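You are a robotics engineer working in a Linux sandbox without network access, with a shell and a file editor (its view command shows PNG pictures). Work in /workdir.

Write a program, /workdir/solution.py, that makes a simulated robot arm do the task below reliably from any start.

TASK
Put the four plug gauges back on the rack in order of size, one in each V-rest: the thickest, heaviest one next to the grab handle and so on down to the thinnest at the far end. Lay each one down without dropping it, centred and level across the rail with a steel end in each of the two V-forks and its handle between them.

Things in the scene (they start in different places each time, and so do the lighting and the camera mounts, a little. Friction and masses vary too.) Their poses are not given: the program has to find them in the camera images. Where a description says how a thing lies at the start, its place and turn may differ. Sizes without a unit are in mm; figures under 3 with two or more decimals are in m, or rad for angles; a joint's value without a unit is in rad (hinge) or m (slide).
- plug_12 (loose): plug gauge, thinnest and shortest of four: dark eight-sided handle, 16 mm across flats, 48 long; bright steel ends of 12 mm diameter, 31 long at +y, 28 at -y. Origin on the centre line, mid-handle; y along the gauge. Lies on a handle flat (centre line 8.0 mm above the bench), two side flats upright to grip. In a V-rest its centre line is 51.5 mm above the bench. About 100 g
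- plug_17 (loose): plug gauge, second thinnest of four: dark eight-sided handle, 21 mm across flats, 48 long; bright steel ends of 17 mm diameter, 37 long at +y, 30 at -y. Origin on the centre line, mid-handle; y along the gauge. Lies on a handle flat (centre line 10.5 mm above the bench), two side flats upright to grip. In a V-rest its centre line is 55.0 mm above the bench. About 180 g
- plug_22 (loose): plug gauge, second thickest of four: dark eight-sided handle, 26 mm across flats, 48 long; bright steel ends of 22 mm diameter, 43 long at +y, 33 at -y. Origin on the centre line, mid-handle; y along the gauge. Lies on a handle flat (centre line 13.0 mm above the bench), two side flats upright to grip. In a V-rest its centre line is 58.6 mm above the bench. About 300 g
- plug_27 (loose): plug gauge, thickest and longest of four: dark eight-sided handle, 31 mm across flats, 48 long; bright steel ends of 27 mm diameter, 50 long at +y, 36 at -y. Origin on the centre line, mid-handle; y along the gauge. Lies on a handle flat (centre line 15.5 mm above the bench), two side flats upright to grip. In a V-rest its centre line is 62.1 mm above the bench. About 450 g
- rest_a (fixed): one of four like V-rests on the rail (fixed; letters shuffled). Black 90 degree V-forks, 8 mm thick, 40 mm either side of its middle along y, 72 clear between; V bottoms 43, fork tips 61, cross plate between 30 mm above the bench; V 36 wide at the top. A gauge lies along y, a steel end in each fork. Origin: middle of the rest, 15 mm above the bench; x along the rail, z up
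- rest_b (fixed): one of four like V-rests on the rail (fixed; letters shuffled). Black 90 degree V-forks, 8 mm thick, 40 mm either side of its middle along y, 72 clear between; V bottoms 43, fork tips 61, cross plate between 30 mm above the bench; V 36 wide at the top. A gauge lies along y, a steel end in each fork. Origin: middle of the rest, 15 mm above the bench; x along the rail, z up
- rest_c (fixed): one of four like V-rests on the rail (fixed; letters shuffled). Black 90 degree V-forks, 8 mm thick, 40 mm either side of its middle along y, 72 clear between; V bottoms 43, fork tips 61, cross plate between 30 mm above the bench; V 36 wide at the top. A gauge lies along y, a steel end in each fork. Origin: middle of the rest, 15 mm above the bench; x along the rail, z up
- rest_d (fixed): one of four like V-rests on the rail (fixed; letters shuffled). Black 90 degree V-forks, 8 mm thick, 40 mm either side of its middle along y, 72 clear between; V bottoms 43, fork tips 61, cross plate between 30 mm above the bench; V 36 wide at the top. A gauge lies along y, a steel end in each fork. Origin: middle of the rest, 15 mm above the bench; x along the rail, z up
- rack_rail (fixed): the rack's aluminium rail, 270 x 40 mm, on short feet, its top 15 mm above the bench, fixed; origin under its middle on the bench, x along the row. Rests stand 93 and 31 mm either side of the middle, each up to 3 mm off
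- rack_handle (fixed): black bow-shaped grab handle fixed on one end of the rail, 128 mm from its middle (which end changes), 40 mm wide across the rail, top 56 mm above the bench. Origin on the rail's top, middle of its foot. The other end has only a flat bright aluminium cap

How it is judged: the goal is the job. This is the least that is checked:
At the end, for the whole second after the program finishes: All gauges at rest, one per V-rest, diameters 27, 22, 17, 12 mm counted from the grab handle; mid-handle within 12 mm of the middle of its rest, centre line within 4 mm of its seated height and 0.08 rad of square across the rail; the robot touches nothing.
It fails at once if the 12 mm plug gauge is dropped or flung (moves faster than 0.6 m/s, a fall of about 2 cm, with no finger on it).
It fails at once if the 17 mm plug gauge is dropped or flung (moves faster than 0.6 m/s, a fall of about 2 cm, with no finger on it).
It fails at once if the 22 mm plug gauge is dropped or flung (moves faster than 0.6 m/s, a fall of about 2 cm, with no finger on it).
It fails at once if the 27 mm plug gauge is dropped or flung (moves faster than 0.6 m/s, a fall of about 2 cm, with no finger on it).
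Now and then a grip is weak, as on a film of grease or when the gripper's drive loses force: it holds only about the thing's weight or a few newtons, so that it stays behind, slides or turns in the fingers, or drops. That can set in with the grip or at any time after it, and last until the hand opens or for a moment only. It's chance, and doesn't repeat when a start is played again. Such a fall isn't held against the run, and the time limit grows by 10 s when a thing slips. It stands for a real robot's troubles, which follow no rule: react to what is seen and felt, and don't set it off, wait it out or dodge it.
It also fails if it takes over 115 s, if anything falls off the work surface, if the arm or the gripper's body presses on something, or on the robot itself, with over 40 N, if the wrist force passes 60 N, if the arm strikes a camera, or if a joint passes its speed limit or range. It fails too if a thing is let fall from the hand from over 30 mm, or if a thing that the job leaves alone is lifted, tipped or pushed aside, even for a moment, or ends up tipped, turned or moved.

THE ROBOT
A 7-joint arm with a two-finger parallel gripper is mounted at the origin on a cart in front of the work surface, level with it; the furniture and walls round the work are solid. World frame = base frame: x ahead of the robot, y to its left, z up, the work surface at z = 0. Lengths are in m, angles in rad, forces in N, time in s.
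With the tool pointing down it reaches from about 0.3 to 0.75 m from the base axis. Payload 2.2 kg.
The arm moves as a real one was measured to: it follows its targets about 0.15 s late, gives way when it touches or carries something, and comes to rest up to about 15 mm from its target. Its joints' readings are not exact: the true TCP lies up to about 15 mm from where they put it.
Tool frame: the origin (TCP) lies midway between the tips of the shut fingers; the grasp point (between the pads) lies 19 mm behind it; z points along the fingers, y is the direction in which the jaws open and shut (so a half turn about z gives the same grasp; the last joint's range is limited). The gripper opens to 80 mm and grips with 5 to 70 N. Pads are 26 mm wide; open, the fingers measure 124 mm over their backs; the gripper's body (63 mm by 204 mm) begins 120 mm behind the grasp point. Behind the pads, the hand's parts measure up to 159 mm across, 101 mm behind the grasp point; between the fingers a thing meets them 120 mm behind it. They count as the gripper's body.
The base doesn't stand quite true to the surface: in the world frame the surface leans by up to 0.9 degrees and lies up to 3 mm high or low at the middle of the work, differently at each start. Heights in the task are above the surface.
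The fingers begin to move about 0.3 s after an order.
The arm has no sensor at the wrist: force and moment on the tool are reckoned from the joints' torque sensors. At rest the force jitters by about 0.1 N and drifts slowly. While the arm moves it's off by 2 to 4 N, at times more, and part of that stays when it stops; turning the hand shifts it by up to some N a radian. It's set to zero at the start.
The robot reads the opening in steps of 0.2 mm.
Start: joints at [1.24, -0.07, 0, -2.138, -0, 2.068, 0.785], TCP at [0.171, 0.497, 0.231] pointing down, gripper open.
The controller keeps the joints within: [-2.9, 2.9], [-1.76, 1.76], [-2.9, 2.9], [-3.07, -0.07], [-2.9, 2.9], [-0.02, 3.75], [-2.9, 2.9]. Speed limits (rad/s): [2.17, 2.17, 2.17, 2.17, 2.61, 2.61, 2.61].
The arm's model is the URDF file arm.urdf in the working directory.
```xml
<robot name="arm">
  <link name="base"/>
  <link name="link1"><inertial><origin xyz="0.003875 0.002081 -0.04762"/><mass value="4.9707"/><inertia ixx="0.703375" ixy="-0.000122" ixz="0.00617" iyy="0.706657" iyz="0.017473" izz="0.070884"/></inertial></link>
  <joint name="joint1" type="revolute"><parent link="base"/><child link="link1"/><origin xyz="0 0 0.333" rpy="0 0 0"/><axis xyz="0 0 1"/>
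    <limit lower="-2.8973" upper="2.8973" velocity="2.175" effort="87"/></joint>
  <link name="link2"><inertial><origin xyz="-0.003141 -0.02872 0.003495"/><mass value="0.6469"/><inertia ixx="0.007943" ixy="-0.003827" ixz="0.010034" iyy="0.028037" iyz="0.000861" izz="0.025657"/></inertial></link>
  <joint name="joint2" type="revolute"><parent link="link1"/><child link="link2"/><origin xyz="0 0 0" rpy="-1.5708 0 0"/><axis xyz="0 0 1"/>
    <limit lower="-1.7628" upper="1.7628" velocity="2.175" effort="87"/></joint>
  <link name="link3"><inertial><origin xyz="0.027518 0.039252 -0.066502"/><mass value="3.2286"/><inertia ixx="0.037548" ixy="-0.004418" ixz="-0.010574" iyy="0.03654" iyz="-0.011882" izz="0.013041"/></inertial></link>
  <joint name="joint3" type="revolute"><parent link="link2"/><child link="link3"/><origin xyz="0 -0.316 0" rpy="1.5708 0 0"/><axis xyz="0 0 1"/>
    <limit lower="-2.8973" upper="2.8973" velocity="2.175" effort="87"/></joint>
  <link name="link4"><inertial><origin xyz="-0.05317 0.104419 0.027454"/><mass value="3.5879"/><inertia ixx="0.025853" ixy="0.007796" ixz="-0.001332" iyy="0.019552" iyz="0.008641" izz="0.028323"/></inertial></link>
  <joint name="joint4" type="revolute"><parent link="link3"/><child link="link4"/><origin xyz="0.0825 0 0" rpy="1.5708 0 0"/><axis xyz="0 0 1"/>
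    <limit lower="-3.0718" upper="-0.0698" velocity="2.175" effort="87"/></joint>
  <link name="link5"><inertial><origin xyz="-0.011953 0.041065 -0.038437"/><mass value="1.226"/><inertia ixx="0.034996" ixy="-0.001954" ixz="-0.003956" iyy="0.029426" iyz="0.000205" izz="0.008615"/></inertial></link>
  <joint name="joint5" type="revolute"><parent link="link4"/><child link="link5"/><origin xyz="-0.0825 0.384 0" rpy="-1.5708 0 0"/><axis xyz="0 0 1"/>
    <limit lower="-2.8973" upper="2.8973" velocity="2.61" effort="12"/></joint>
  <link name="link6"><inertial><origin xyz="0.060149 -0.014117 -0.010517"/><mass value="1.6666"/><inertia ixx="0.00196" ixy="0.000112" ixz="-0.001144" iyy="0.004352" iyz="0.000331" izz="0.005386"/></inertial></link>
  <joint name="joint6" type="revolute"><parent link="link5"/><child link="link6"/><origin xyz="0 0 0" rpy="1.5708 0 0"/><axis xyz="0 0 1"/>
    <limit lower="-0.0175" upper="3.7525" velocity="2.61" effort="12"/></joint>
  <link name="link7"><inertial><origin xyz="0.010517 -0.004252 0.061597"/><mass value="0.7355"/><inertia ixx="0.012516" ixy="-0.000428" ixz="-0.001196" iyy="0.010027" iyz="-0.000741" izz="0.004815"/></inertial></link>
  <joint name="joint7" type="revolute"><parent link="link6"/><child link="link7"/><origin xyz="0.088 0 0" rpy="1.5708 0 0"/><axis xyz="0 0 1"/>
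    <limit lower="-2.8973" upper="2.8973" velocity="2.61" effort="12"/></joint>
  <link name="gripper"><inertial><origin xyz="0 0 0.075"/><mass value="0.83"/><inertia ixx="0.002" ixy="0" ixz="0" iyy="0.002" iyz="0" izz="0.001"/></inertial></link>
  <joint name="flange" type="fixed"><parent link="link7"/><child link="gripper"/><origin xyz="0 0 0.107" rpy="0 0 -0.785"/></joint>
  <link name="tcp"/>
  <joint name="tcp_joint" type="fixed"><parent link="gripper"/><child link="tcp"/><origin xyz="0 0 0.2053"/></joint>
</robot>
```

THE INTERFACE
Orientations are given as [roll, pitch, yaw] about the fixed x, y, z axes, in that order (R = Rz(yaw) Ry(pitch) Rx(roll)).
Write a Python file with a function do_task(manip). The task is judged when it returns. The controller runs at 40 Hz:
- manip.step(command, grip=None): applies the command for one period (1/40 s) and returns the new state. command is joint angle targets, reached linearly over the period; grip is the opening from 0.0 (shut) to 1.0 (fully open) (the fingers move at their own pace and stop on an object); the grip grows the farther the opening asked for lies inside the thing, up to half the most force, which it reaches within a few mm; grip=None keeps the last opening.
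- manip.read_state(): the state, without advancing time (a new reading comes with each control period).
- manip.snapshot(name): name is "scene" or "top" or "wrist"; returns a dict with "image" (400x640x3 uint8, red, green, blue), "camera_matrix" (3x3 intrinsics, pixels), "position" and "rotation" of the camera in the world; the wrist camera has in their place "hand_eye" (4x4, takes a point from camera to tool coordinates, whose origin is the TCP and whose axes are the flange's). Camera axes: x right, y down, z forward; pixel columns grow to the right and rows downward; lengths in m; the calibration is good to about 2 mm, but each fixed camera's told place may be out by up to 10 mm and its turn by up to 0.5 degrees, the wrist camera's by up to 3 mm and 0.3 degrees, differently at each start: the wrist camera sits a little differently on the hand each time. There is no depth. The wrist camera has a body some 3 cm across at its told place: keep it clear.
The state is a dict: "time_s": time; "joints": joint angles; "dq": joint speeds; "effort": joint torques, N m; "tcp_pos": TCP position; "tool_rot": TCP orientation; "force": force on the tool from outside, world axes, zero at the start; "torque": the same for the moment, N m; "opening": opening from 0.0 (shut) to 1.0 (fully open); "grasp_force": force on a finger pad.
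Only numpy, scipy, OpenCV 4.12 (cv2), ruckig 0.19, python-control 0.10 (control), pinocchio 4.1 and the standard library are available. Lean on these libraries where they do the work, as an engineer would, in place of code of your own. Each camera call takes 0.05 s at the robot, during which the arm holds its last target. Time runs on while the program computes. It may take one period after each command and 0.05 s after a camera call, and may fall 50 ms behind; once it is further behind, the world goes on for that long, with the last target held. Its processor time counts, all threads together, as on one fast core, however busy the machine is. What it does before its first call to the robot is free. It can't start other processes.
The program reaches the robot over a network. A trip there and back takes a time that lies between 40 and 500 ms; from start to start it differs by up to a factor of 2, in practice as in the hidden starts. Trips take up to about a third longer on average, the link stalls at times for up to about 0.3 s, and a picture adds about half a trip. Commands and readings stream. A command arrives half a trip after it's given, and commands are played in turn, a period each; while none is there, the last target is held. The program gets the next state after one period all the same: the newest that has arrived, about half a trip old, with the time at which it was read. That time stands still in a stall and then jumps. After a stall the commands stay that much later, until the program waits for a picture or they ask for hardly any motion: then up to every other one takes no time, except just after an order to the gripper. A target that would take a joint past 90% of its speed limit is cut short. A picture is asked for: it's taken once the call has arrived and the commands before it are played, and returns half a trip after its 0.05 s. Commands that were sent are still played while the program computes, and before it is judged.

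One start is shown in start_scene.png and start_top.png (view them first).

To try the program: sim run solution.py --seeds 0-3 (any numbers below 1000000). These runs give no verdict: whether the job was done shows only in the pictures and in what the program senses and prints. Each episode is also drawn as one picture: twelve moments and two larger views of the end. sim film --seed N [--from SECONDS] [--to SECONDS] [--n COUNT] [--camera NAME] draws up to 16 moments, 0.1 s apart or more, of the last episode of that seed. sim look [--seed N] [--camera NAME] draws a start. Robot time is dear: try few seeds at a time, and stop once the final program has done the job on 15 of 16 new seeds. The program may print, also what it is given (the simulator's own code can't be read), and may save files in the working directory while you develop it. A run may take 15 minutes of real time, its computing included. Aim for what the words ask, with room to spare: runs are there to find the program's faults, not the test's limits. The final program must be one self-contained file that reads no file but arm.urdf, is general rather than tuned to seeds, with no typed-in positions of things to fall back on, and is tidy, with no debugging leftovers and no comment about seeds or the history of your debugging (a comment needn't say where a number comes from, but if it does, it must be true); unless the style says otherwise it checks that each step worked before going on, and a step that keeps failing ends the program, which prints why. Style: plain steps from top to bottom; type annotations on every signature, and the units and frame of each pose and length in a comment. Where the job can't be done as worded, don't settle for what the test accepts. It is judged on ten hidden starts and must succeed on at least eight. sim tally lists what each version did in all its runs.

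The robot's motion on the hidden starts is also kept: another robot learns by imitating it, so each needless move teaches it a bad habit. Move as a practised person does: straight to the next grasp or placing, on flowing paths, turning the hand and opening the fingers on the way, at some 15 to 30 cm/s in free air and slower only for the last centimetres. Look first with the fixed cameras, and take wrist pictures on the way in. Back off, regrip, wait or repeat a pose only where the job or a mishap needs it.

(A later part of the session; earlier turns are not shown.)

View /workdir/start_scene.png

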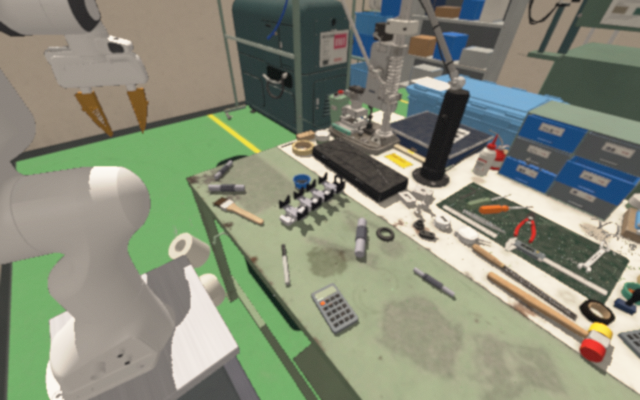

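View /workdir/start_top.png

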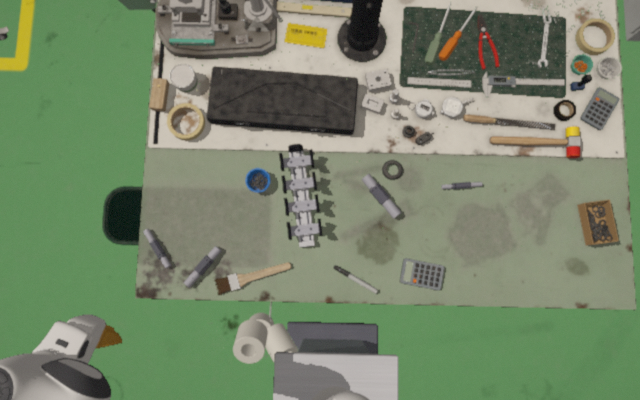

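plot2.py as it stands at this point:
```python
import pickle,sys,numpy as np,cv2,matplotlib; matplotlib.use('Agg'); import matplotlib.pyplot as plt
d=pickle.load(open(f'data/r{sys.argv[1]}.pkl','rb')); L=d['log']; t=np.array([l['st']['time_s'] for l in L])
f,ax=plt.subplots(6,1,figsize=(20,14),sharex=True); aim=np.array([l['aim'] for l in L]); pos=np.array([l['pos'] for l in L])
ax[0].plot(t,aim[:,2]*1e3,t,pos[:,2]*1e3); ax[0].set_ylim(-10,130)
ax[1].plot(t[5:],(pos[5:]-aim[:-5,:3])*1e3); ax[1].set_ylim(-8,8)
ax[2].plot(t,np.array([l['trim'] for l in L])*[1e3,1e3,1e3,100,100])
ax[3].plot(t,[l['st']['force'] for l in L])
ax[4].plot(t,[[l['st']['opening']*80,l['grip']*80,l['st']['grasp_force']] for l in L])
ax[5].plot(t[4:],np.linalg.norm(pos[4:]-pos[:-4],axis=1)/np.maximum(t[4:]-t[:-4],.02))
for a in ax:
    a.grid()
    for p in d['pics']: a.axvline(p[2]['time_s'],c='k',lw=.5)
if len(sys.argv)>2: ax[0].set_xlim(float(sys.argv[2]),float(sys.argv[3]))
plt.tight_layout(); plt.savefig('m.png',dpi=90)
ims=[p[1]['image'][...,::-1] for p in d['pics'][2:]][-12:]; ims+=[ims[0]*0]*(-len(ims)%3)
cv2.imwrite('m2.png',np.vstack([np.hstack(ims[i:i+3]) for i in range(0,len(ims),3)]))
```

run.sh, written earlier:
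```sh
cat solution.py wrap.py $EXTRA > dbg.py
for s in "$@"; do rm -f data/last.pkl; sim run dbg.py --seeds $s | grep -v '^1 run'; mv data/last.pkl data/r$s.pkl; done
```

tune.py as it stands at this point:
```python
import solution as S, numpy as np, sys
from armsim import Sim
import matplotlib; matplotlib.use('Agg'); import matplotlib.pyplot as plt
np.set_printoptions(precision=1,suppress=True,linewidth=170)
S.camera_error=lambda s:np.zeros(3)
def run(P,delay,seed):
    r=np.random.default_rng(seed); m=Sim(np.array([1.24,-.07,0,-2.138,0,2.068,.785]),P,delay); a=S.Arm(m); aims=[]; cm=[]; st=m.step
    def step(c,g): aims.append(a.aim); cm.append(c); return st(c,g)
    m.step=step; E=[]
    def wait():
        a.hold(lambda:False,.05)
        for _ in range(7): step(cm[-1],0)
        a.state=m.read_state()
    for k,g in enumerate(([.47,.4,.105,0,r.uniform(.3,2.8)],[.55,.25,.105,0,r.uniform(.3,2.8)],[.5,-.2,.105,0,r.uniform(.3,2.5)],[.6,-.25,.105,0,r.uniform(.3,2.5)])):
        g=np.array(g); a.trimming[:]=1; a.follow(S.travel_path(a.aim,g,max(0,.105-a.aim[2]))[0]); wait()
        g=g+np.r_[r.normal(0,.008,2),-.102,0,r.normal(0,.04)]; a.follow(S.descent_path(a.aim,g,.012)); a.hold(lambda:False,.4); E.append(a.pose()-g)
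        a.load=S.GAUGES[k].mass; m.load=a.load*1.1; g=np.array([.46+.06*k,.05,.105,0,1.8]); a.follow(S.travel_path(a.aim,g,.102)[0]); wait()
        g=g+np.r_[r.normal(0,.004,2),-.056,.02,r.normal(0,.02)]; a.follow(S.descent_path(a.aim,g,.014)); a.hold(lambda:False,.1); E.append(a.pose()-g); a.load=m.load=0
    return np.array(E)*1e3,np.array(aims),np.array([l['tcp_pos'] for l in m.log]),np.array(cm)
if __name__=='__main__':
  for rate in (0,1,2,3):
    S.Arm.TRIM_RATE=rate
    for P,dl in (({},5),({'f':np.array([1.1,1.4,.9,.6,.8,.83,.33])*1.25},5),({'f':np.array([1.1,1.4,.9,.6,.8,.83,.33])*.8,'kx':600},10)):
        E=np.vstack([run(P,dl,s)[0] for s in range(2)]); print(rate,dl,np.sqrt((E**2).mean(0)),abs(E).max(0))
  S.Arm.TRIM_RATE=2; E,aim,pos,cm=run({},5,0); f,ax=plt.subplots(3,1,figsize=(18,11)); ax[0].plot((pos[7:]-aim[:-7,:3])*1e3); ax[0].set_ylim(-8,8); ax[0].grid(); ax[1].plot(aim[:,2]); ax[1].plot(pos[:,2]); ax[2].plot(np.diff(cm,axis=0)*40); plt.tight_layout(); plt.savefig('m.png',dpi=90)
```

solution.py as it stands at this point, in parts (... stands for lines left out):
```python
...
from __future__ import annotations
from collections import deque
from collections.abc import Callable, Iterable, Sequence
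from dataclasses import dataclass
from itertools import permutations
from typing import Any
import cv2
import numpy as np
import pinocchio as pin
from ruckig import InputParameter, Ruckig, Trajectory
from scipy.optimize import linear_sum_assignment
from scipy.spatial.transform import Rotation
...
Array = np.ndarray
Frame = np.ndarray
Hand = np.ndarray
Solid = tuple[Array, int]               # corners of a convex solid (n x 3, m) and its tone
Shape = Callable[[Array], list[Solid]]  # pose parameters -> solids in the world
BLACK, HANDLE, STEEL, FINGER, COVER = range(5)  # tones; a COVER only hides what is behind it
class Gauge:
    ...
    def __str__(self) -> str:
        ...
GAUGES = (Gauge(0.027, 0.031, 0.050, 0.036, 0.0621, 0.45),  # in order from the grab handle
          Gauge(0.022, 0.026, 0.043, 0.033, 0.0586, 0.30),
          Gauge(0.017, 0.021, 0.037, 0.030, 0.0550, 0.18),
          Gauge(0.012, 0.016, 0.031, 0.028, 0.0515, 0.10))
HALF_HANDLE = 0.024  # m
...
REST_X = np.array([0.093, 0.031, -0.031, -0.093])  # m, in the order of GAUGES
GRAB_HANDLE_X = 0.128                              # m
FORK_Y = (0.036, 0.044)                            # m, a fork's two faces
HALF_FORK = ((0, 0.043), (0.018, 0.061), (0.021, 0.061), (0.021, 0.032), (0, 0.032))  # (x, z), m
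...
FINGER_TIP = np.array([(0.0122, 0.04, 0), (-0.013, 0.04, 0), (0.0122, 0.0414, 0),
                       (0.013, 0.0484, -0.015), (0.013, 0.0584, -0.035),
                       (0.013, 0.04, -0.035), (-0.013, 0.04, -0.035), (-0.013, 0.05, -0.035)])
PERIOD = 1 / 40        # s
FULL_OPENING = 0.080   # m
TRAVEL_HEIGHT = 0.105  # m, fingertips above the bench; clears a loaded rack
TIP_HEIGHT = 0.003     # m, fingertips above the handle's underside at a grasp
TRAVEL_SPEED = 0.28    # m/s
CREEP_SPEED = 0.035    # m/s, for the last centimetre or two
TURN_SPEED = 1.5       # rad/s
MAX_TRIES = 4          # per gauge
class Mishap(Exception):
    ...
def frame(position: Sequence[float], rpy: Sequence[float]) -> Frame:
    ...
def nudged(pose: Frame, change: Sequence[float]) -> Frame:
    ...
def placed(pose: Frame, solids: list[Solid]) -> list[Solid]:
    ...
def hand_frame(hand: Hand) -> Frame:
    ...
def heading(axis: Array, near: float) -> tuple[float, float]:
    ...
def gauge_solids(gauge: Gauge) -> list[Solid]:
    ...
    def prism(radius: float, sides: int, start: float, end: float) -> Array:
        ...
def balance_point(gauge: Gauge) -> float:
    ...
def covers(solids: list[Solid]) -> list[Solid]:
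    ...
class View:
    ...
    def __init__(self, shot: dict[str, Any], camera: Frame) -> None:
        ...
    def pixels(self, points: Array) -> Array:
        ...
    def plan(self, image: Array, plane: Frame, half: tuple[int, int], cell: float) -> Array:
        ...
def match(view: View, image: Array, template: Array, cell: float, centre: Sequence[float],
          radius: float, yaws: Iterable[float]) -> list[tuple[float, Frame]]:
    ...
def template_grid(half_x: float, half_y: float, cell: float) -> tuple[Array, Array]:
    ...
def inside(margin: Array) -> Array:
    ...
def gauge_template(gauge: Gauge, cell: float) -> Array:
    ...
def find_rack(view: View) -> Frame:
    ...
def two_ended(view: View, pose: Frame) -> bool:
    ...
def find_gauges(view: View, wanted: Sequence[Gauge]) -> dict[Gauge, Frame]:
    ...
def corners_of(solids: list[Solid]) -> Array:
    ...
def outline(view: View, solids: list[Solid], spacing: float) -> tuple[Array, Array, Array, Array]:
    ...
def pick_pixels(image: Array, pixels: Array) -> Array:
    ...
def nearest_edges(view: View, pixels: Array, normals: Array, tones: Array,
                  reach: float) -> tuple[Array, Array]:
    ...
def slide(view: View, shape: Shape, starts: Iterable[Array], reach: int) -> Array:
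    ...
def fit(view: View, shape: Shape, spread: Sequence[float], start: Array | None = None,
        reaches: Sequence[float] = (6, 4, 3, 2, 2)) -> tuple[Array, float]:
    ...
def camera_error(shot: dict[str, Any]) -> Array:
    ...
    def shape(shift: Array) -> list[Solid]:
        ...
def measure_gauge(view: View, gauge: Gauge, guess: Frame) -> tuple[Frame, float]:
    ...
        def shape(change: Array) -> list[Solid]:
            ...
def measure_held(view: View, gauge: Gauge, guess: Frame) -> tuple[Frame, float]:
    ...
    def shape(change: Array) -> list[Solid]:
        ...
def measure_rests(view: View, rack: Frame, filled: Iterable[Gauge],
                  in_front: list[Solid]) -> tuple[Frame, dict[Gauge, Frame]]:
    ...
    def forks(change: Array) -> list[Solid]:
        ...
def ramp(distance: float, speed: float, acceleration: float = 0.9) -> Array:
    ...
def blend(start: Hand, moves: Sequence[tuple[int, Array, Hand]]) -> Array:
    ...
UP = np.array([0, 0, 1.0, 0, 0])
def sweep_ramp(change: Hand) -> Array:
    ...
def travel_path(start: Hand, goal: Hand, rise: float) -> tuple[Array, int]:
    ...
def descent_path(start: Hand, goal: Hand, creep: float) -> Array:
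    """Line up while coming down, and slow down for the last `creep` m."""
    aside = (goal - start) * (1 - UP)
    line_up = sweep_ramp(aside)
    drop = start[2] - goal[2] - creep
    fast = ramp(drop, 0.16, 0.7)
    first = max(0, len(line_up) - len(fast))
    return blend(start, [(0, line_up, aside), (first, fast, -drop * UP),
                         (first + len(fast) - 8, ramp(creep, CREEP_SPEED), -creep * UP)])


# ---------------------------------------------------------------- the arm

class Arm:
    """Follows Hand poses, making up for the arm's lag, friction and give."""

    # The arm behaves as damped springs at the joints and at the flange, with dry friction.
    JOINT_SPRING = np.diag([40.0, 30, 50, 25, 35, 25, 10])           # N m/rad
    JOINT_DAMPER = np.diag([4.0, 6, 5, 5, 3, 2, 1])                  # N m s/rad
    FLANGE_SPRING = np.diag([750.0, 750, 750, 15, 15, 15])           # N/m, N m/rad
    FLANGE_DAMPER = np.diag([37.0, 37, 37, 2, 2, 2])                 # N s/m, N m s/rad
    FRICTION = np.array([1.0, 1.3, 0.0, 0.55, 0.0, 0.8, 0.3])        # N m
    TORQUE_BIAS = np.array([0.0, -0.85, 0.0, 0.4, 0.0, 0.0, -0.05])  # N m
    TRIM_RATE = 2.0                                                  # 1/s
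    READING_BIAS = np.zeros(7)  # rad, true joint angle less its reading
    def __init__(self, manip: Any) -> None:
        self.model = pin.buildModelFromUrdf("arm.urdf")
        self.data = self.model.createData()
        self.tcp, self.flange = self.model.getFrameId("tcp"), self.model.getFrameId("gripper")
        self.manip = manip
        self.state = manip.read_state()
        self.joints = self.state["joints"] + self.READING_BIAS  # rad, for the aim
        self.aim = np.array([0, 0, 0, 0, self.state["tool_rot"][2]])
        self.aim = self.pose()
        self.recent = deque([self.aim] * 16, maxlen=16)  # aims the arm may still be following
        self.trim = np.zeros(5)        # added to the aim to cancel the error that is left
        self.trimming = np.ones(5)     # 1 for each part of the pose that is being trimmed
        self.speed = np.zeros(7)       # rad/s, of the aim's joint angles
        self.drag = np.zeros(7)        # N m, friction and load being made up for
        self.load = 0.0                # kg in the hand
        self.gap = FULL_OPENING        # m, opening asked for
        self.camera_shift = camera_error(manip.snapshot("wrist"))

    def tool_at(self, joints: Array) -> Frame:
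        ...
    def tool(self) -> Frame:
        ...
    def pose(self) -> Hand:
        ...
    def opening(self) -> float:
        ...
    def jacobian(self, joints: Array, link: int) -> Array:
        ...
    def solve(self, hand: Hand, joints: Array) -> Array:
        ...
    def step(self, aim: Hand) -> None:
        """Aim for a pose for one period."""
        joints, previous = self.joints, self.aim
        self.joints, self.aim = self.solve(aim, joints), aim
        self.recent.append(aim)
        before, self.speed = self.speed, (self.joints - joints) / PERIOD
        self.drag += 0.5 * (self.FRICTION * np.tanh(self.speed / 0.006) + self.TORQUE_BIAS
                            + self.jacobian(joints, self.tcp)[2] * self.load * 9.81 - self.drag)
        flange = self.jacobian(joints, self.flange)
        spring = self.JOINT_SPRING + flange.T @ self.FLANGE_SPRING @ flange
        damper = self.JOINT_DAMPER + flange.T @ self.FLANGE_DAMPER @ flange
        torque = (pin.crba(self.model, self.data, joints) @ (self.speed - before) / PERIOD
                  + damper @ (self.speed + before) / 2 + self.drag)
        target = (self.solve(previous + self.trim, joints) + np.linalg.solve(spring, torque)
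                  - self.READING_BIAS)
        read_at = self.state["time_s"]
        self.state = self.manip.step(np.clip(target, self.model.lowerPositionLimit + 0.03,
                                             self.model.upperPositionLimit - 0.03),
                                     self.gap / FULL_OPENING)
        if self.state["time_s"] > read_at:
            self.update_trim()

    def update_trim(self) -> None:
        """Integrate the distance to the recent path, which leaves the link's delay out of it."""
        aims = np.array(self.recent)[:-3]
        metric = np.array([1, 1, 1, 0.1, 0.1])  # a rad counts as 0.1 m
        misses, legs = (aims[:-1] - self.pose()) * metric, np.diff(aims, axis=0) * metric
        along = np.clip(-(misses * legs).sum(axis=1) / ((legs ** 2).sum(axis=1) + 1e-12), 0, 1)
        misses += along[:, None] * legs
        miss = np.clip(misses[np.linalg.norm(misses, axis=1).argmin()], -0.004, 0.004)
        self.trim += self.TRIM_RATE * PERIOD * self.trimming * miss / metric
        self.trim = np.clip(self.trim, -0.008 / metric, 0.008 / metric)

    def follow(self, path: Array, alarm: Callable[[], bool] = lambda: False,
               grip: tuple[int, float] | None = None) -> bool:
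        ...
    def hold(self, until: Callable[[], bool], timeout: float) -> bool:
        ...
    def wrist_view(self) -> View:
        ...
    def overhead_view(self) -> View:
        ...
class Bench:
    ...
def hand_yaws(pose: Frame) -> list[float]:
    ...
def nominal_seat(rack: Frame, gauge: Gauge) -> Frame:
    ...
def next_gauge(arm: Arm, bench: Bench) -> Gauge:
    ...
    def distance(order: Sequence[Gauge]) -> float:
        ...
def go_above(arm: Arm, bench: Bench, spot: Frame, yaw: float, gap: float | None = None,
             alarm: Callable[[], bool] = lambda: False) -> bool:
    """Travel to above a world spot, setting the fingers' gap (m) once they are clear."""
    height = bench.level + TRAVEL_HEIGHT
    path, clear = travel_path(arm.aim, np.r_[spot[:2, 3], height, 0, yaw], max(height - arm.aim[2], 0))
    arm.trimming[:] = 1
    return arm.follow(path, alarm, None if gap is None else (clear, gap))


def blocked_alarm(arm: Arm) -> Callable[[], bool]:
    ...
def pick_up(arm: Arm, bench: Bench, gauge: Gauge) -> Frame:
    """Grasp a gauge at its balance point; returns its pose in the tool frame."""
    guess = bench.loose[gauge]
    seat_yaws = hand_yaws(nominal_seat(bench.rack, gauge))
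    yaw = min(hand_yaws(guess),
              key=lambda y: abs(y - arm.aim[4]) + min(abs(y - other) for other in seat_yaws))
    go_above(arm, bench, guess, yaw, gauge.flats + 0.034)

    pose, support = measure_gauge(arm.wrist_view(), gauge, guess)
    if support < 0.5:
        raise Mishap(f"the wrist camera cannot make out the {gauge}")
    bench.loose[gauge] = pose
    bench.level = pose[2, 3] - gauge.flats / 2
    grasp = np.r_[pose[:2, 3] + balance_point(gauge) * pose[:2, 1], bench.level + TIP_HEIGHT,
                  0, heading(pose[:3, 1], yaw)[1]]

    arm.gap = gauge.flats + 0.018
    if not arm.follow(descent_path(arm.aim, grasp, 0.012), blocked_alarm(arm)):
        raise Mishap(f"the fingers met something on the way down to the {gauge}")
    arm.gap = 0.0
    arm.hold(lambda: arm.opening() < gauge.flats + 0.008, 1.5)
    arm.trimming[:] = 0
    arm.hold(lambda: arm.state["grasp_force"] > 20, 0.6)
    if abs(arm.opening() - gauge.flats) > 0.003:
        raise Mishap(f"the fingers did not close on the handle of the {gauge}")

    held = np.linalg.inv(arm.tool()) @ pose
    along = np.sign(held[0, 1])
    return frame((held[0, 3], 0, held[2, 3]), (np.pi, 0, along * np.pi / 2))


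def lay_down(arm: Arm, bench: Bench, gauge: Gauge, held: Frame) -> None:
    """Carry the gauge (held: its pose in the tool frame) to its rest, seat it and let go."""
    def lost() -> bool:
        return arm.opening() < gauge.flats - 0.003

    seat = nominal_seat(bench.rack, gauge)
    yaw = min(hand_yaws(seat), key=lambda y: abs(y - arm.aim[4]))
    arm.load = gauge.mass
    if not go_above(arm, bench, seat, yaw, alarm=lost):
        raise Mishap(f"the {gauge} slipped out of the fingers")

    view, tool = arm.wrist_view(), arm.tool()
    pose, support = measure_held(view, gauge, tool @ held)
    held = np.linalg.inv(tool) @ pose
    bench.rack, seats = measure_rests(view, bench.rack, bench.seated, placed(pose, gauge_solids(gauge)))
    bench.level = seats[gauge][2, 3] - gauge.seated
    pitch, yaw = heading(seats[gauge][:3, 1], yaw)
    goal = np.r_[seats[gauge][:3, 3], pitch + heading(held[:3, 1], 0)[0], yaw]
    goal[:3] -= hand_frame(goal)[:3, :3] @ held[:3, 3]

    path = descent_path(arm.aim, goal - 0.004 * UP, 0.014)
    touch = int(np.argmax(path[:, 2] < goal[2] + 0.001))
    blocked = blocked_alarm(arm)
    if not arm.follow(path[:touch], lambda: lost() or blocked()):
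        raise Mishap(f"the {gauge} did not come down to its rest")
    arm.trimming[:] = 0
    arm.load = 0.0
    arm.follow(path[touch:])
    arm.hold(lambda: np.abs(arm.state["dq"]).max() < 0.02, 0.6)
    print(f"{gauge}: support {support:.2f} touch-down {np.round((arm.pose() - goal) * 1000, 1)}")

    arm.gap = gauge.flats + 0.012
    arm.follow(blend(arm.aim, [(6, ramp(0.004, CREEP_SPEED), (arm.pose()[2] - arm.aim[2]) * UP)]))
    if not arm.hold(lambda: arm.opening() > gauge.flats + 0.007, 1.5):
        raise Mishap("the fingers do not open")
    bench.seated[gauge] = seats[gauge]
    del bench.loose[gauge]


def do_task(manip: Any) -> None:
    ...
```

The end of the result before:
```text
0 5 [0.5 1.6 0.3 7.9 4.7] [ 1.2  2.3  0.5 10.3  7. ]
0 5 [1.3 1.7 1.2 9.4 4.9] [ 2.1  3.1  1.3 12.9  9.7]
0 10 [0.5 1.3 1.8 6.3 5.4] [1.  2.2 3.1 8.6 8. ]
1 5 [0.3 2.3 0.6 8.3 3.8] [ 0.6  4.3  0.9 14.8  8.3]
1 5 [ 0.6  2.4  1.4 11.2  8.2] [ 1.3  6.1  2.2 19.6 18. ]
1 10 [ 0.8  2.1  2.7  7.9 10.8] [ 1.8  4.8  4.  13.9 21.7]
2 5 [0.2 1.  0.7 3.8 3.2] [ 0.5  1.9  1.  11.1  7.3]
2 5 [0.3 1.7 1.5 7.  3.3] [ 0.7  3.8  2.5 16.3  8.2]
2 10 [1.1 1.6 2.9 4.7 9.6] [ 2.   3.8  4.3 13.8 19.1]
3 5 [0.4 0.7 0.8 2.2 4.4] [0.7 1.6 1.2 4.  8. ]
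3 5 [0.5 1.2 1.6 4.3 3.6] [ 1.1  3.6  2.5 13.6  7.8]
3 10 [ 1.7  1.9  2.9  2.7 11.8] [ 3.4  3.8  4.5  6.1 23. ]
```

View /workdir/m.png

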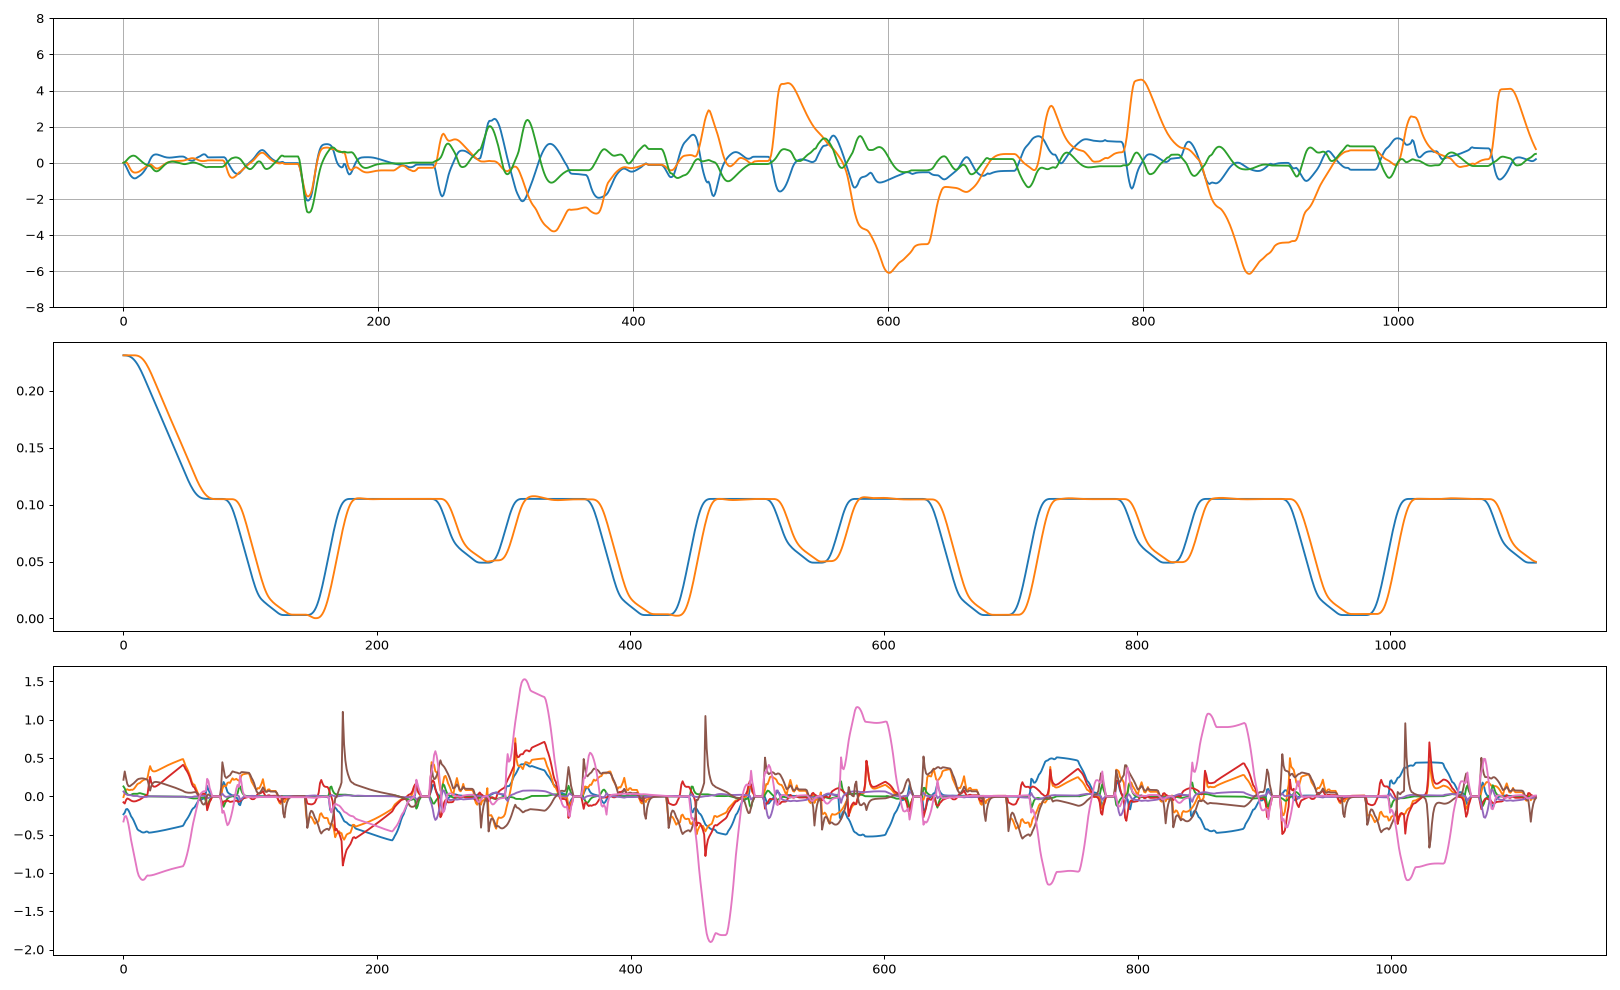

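```bash
cd /workdir; python - <<'E'
s=open('solution.py').read()
s=s.replace('''        self.trimming = np.ones(5)     # 1 for each part of the pose that is being trimmed
''','''        self.trimming = False          # on while closing in, off in travel and in contact
''')
s=s.replace('''        if self.state["time_s"] > read_at:
            self.update_trim()
''','''        if self.trimming and self.state["time_s"] > read_at:
            self.update_trim()
        elif not self.trimming:
            self.trim *= np.exp(-np.abs(self.speed).max() * PERIOD / 0.1)  # fades over 0.1 rad
''')
s=s.replace("self.TRIM_RATE * PERIOD * self.trimming * miss","self.TRIM_RATE * PERIOD * miss")
s=s.replace("    arm.trimming[:] = 1\n","    arm.trimming = False\n").replace("arm.trimming[:] = 0","arm.trimming = False")
s=s.replace("    arm.gap = gauge.flats + 0.018\n","    arm.gap = gauge.flats + 0.018\n    arm.trimming = True\n").replace("    blocked = blocked_alarm(arm)\n","    blocked = blocked_alarm(arm)\n    arm.trimming = True\n")
s=s.replace("TRIM_RATE = 2.0","TRIM_RATE = 2.5")
s=s.replace("abs(arm.opening() - gauge.flats) > 0.003","abs(arm.opening() - (gauge.flats - 0.0025)) > 0.002").replace("arm.opening() < gauge.flats - 0.003","arm.opening() < gauge.flats - 0.0055")
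open('solution.py','w').write(s)
s=open('tune.py').read()
s=s.replace("a.trimming[:]=1;","a.trimming=False;").replace("a.follow(S.descent","a.trimming=True; a.follow(S.descent").replace("a.load=S.","a.trimming=False; a.load=S.")
open('tune.py','w').write(s)
E
python tune.py; bash run.sh 0 1; python plot2.py 0
```

View /workdir/m.png

View /workdir/m2.png

```text
0 5 [0.5 1.6 0.3 7.9 4.7] [ 1.2  2.3  0.5 10.3  7. ]
0 5 [1.3 1.7 1.2 9.4 4.9] [ 2.1  3.1  1.3 12.9  9.7]
0 10 [0.5 1.3 1.8 6.3 5.4] [1.  2.2 3.1 8.6 8. ]
1 5 [0.3 1.  0.4 5.3 2.5] [ 0.6  1.8  0.7 10.3  4.6]
1 5 [0.6 1.3 1.3 6.7 3.4] [ 1.6  3.   1.6 12.4  7.7]
1 10 [0.6 1.  2.  4.9 5.8] [ 1.1  1.7  3.4  9.  10.7]
2 5 [0.3 0.5 0.5 2.9 3.3] [0.5 1.  0.9 9.2 6.8]
2 5 [0.4 0.7 1.3 3.5 3.5] [0.8 2.1 2.  8.  6.7]
2 10 [1.  0.8 2.3 3.3 6.7] [ 1.6  1.7  3.8  8.5 13.5]
3 5 [0.4 0.8 0.7 2.8 3.4] [0.5 1.8 1.1 8.6 9. ]
3 5 [0.6 1.1 1.4 3.2 3.9] [1.4 2.4 2.4 8.6 6.9]
3 10 [1.4 1.4 2.6 3.2 8.1] [ 3.   3.   4.3  5.8 15.5]
seed 0: ran (35.78 s, 0.23 s of it while the program computed)
  peaks (forces smoothed over 0.04 s; joint_speed as a share of its limit): {'wrist_N': 11.85, 'joint_speed': 0.75}
  printed:
    27 mm gauge: support 0.56 touch-down [-0.9  1.8  1.8 -0.4  3.6]
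    12 mm gauge: support 0.67 touch-down [-0.7  1.5  3.6 -3.   0.4]
    17 mm gauge: support 0.47 touch-down [-0.5  1.7  2.9 -5.1 -2.4]
    22 mm gauge: support 0.61 touch-down [-1.5  1.1  0.9 -5.8 -1.6]
seed 0 drawn, picture: /workdir/pics/film_23_0.png
seed 1: ran (34.77 s, 0.72 s of it while the program computed)
  peaks (forces smoothed over 0.04 s; joint_speed as a share of its limit): {'wrist_N': 13.14, 'joint_speed': 0.56}
  printed:
    17 mm gauge: support 0.70 touch-down [-0.7  0.9  1.5 -3.2  3.7]
    12 mm gauge: support 0.41 touch-down [-0.1  1.   2.8 -0.1 -1. ]
    27 mm gauge: support 0.54 touch-down [-0.1 -0.9  2.  -1.8  3.7]
    22 mm gauge: support 0.52 touch-down [0.7 0.5 0.4 0.7 2.1]
seed 1 drawn, picture: /workdir/pics/film_24_1.png
```

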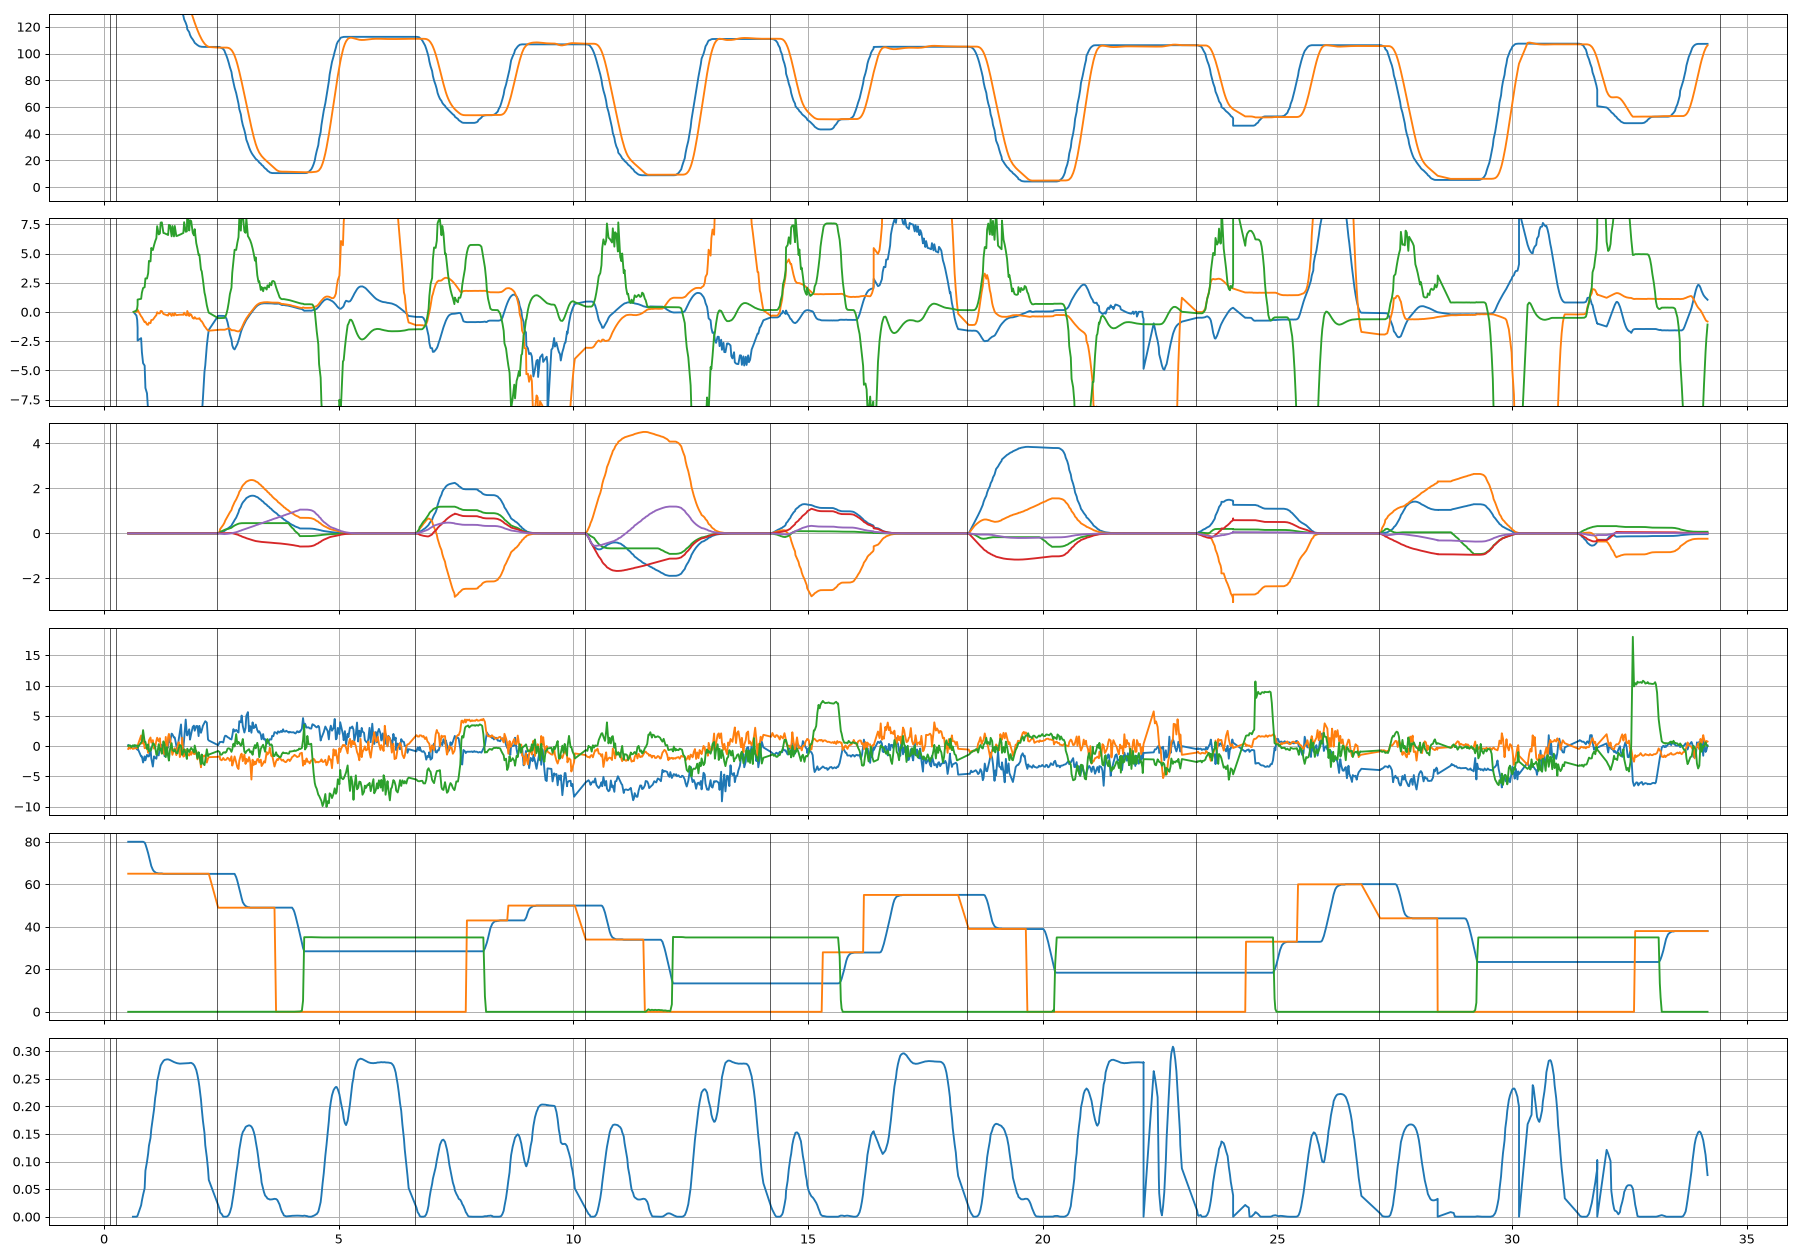

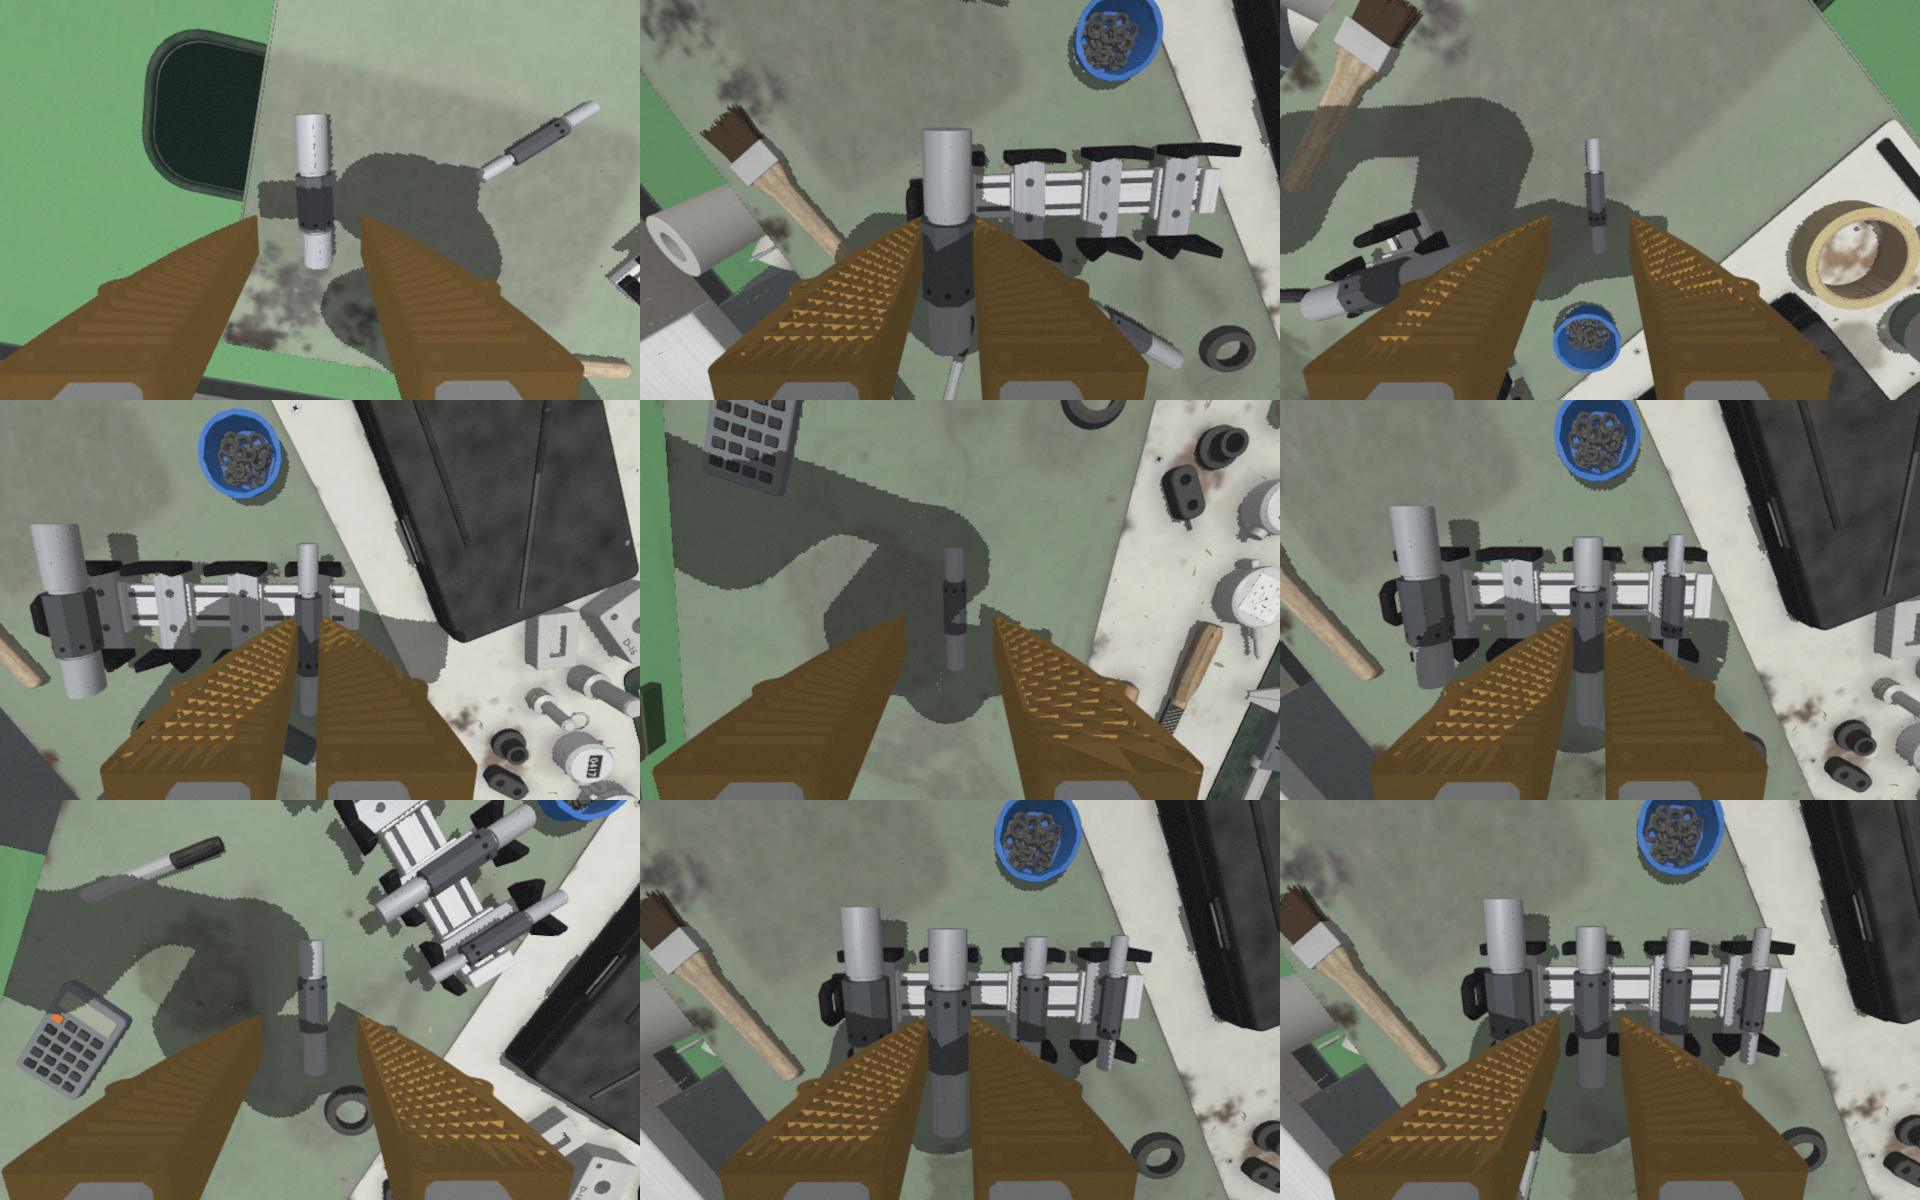

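```bash
cd /workdir; bash run.sh 2 3 4 5
cat > bundle.py <<'E'
from solution import *
import pickle,sys
from scipy.optimize import least_squares
np.set_printoptions(precision=1,suppress=True,linewidth=190)
M=pin.buildModelFromUrdf('arm.urdf'); D=M.createData(); FR=M.getFrameId('tcp')
def fk(q): pin.framesForwardKinematics(M,D,q); return D.oMf[FR].homogeneous.copy()
X=[]
for k in sys.argv[1:]:
    d=pickle.load(open(f'data/r{k}.pkl','rb')); obs=[]; objs={}
    for name,i,a,r in d['calls']:
        st=d['pics'][i][2]; q=st['joints']; T=np.linalg.inv(fk(q+d['bias']))
        if name=='find_rack': objs[4]=r
        if name=='find_gauges' and 0 not in objs: objs.update(r)
        if name=='measure_gauge' and not any(o[0]==a[1] for o in obs):
            P=r[0] if r[0][:3,1]@objs[a[1]][:3,1]>0 else nudged(r[0],(0,0,0,0,0,np.pi)); obs.append((a[1],q,T@P,np.array([.0007,.0007,.002,1,1,.008])))
        if name=='measure_rests': obs.append((4,q,T@r[0],np.array([.001,.0007,.0015,.012,.008,.004])))
    def res(x):
        off=x[:7]; he=x[7:13]; bench=frame([0,0,x[13]],[x[14],x[15],0]); bench[2,3]+=.5*x[15]; top=x[16:19]; r=[off/.03,he/np.r_[[.001]*3,[.003]*3],x[13:16]/[.002,.009,.009],top/[.008,.008,.005]]; O={}
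        for i in range(5):
            e=x[19+3*i:22+3*i]; P=nudged(objs[i],(0,0,0,0,0,e[2])); P[:2,3]+=e[:2]; O[i]=bench@P
            r.append((e-top-top[2]*np.array([-objs[i][1,3],objs[i][0,3]-.5,0]))/[.002,.002,.02])
        for key,q,C,sg in obs:
            E=np.linalg.inv(O[key])@nudged(fk(q+off),he)@C; r.append(np.r_[E[:3,3],pin.log3(E[:3,:3])]/sg)
        return np.concatenate(r)
    r=least_squares(res,np.zeros(34),x_scale=.01); print(k,round(r.cost),len(obs),r.x[:7]*1000,r.x[13:19]*1000); X.append(r.x[:19]*1000)
print('sd',np.sqrt(np.diag(np.linalg.inv(r.jac.T@r.jac)))[:19]*1000); print(np.mean(X,0),np.std(X,0),sep='\n')
E
python bundle.py 0 1 2 3 4 5
```

```text
seed 2: ran (34.74 s, 0.26 s of it while the program computed)
  peaks (forces smoothed over 0.04 s; joint_speed as a share of its limit): {'wrist_N': 11.74, 'joint_speed': 0.64}
  printed:
    27 mm gauge: support 0.51 touch-down [-1.8  1.1  0.2 -0.8  3. ]
    17 mm gauge: support 0.64 touch-down [-1.6  1.5  1.6 -1.   1.2]
    12 mm gauge: support 0.55 touch-down [-1.1  1.1  1.6 -4.6 -2.1]
    22 mm gauge: support 0.52 touch-down [-1.2  1.2  1.8 -2.2 -0.9]
seed 2 drawn, picture: /workdir/pics/film_25_2.png
seed 3: ran (34.83 s, 0.29 s of it while the program computed)
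  peaks (forces smoothed over 0.04 s; joint_speed as a share of its limit): {'wrist_N': 11.73, 'joint_speed': 0.55}
  printed:
    12 mm gauge: support 0.66 touch-down [-3.2  0.5  1.5 -0.5  2.1]
    17 mm gauge: support 0.70 touch-down [ -0.9   1.9  -0.7 -11.6  -1.3]
    22 mm gauge: support 0.51 touch-down [-0.9  1.7  0.9 -4.4 -0.1]
    27 mm gauge: support 0.59 touch-down [-2.  -1.1  2.  -1.2 -4.8]
seed 3 drawn, picture: /workdir/pics/film_26_3.png
seed 4: ran (35.05 s, 0.28 s of it while the program computed)
  peaks (forces smoothed over 0.04 s; joint_speed as a share of its limit): {'wrist_N': 9.47, 'joint_speed': 0.46}
  printed:
    12 mm gauge: support 0.61 touch-down [ 1.6  0.8  0.7 -5.2  1.9]
    22 mm gauge: support 0.59 touch-down [-0.3  1.7  1.9 -6.  -1.3]
    27 mm gauge: support 0.54 touch-down [-1.3  0.6  2.2 -0.4  2.5]
    17 mm gauge: support 0.65 touch-down [-1.1  1.4  0.1 -2.2  2.5]
seed 4 drawn, picture: /workdir/pics/film_27_4.png
seed 5: ran (34.43 s, 0.33 s of it while the program computed)
  peaks (forces smoothed over 0.04 s; joint_speed as a share of its limit): {'wrist_N': 9.93, 'joint_speed': 0.65}
  printed:
    27 mm gauge: support 0.60 touch-down [-1.3  1.2 -0.3 -0.1  1.8]
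    22 mm gauge: support 0.65 touch-down [-1.2  1.4 -1.7 -4.6  1.6]
    17 mm gauge: support 0.49 touch-down [-0.4  2.5  0.5 -9.3 -0.3]
    12 mm gauge: support 0.63 touch-down [-0.6  1.3  0.7 -4.5  0. ]
seed 5 drawn, picture: /workdir/pics/film_28_5.png
0 9 8 [-23.3  -1.6  10.6 -11.1  41.1   2.1  -2.7] [-0.8  5.4 10.6 -3.2 -3.9  1.4]
1 17 8 [-10.5   1.4   3.3   3.8  53.7 -27.8 -11.8] [ -1.3  -1.7   0.7   8.  -11.1   2.5]
2 11 8 [-24.1  -4.6  14.7  -3.9  43.7  -5.6 -12.9] [-0.9  8.8 -3.2 -2.8 -5.8  1.8]
3 26 8 [ -5.7  -5.6  -0.2  -4.   44.2 -21.5 -10.5] [-2.2  0.3 -2.5 -1.3  8.5 -1.5]
4 17 8 [-16.2 -11.6  -0.7 -22.   59.2   4.2 -23. ] [-1.1 -2.9  8.1  9.3 -6.3  1.7]
5 15 8 [-21.  -11.9   5.5 -13.   40.6 -11.6  -9.5] [-0.9  7.1  8.6  1.8 -6.1  1.8]
sd [14.6  8.1 12.9 11.2  9.1 10.7 10.5  0.9  0.9  1.   2.9  2.9  3.   1.9  3.7  6.5  2.3  3.2  4.8]
[-16.8  -5.7   5.5  -8.4  47.1 -10.  -11.7   0.3  -0.2  -0.3  -0.5   1.9  -0.1  -1.2   2.8   3.7   2.   -4.1   1.3]
[ 6.8  4.8  5.6  8.2  6.9 11.7  6.   0.2  0.3  0.1  0.8  0.5  0.1  0.5  4.5  5.6  5.   6.1  1.3]
```

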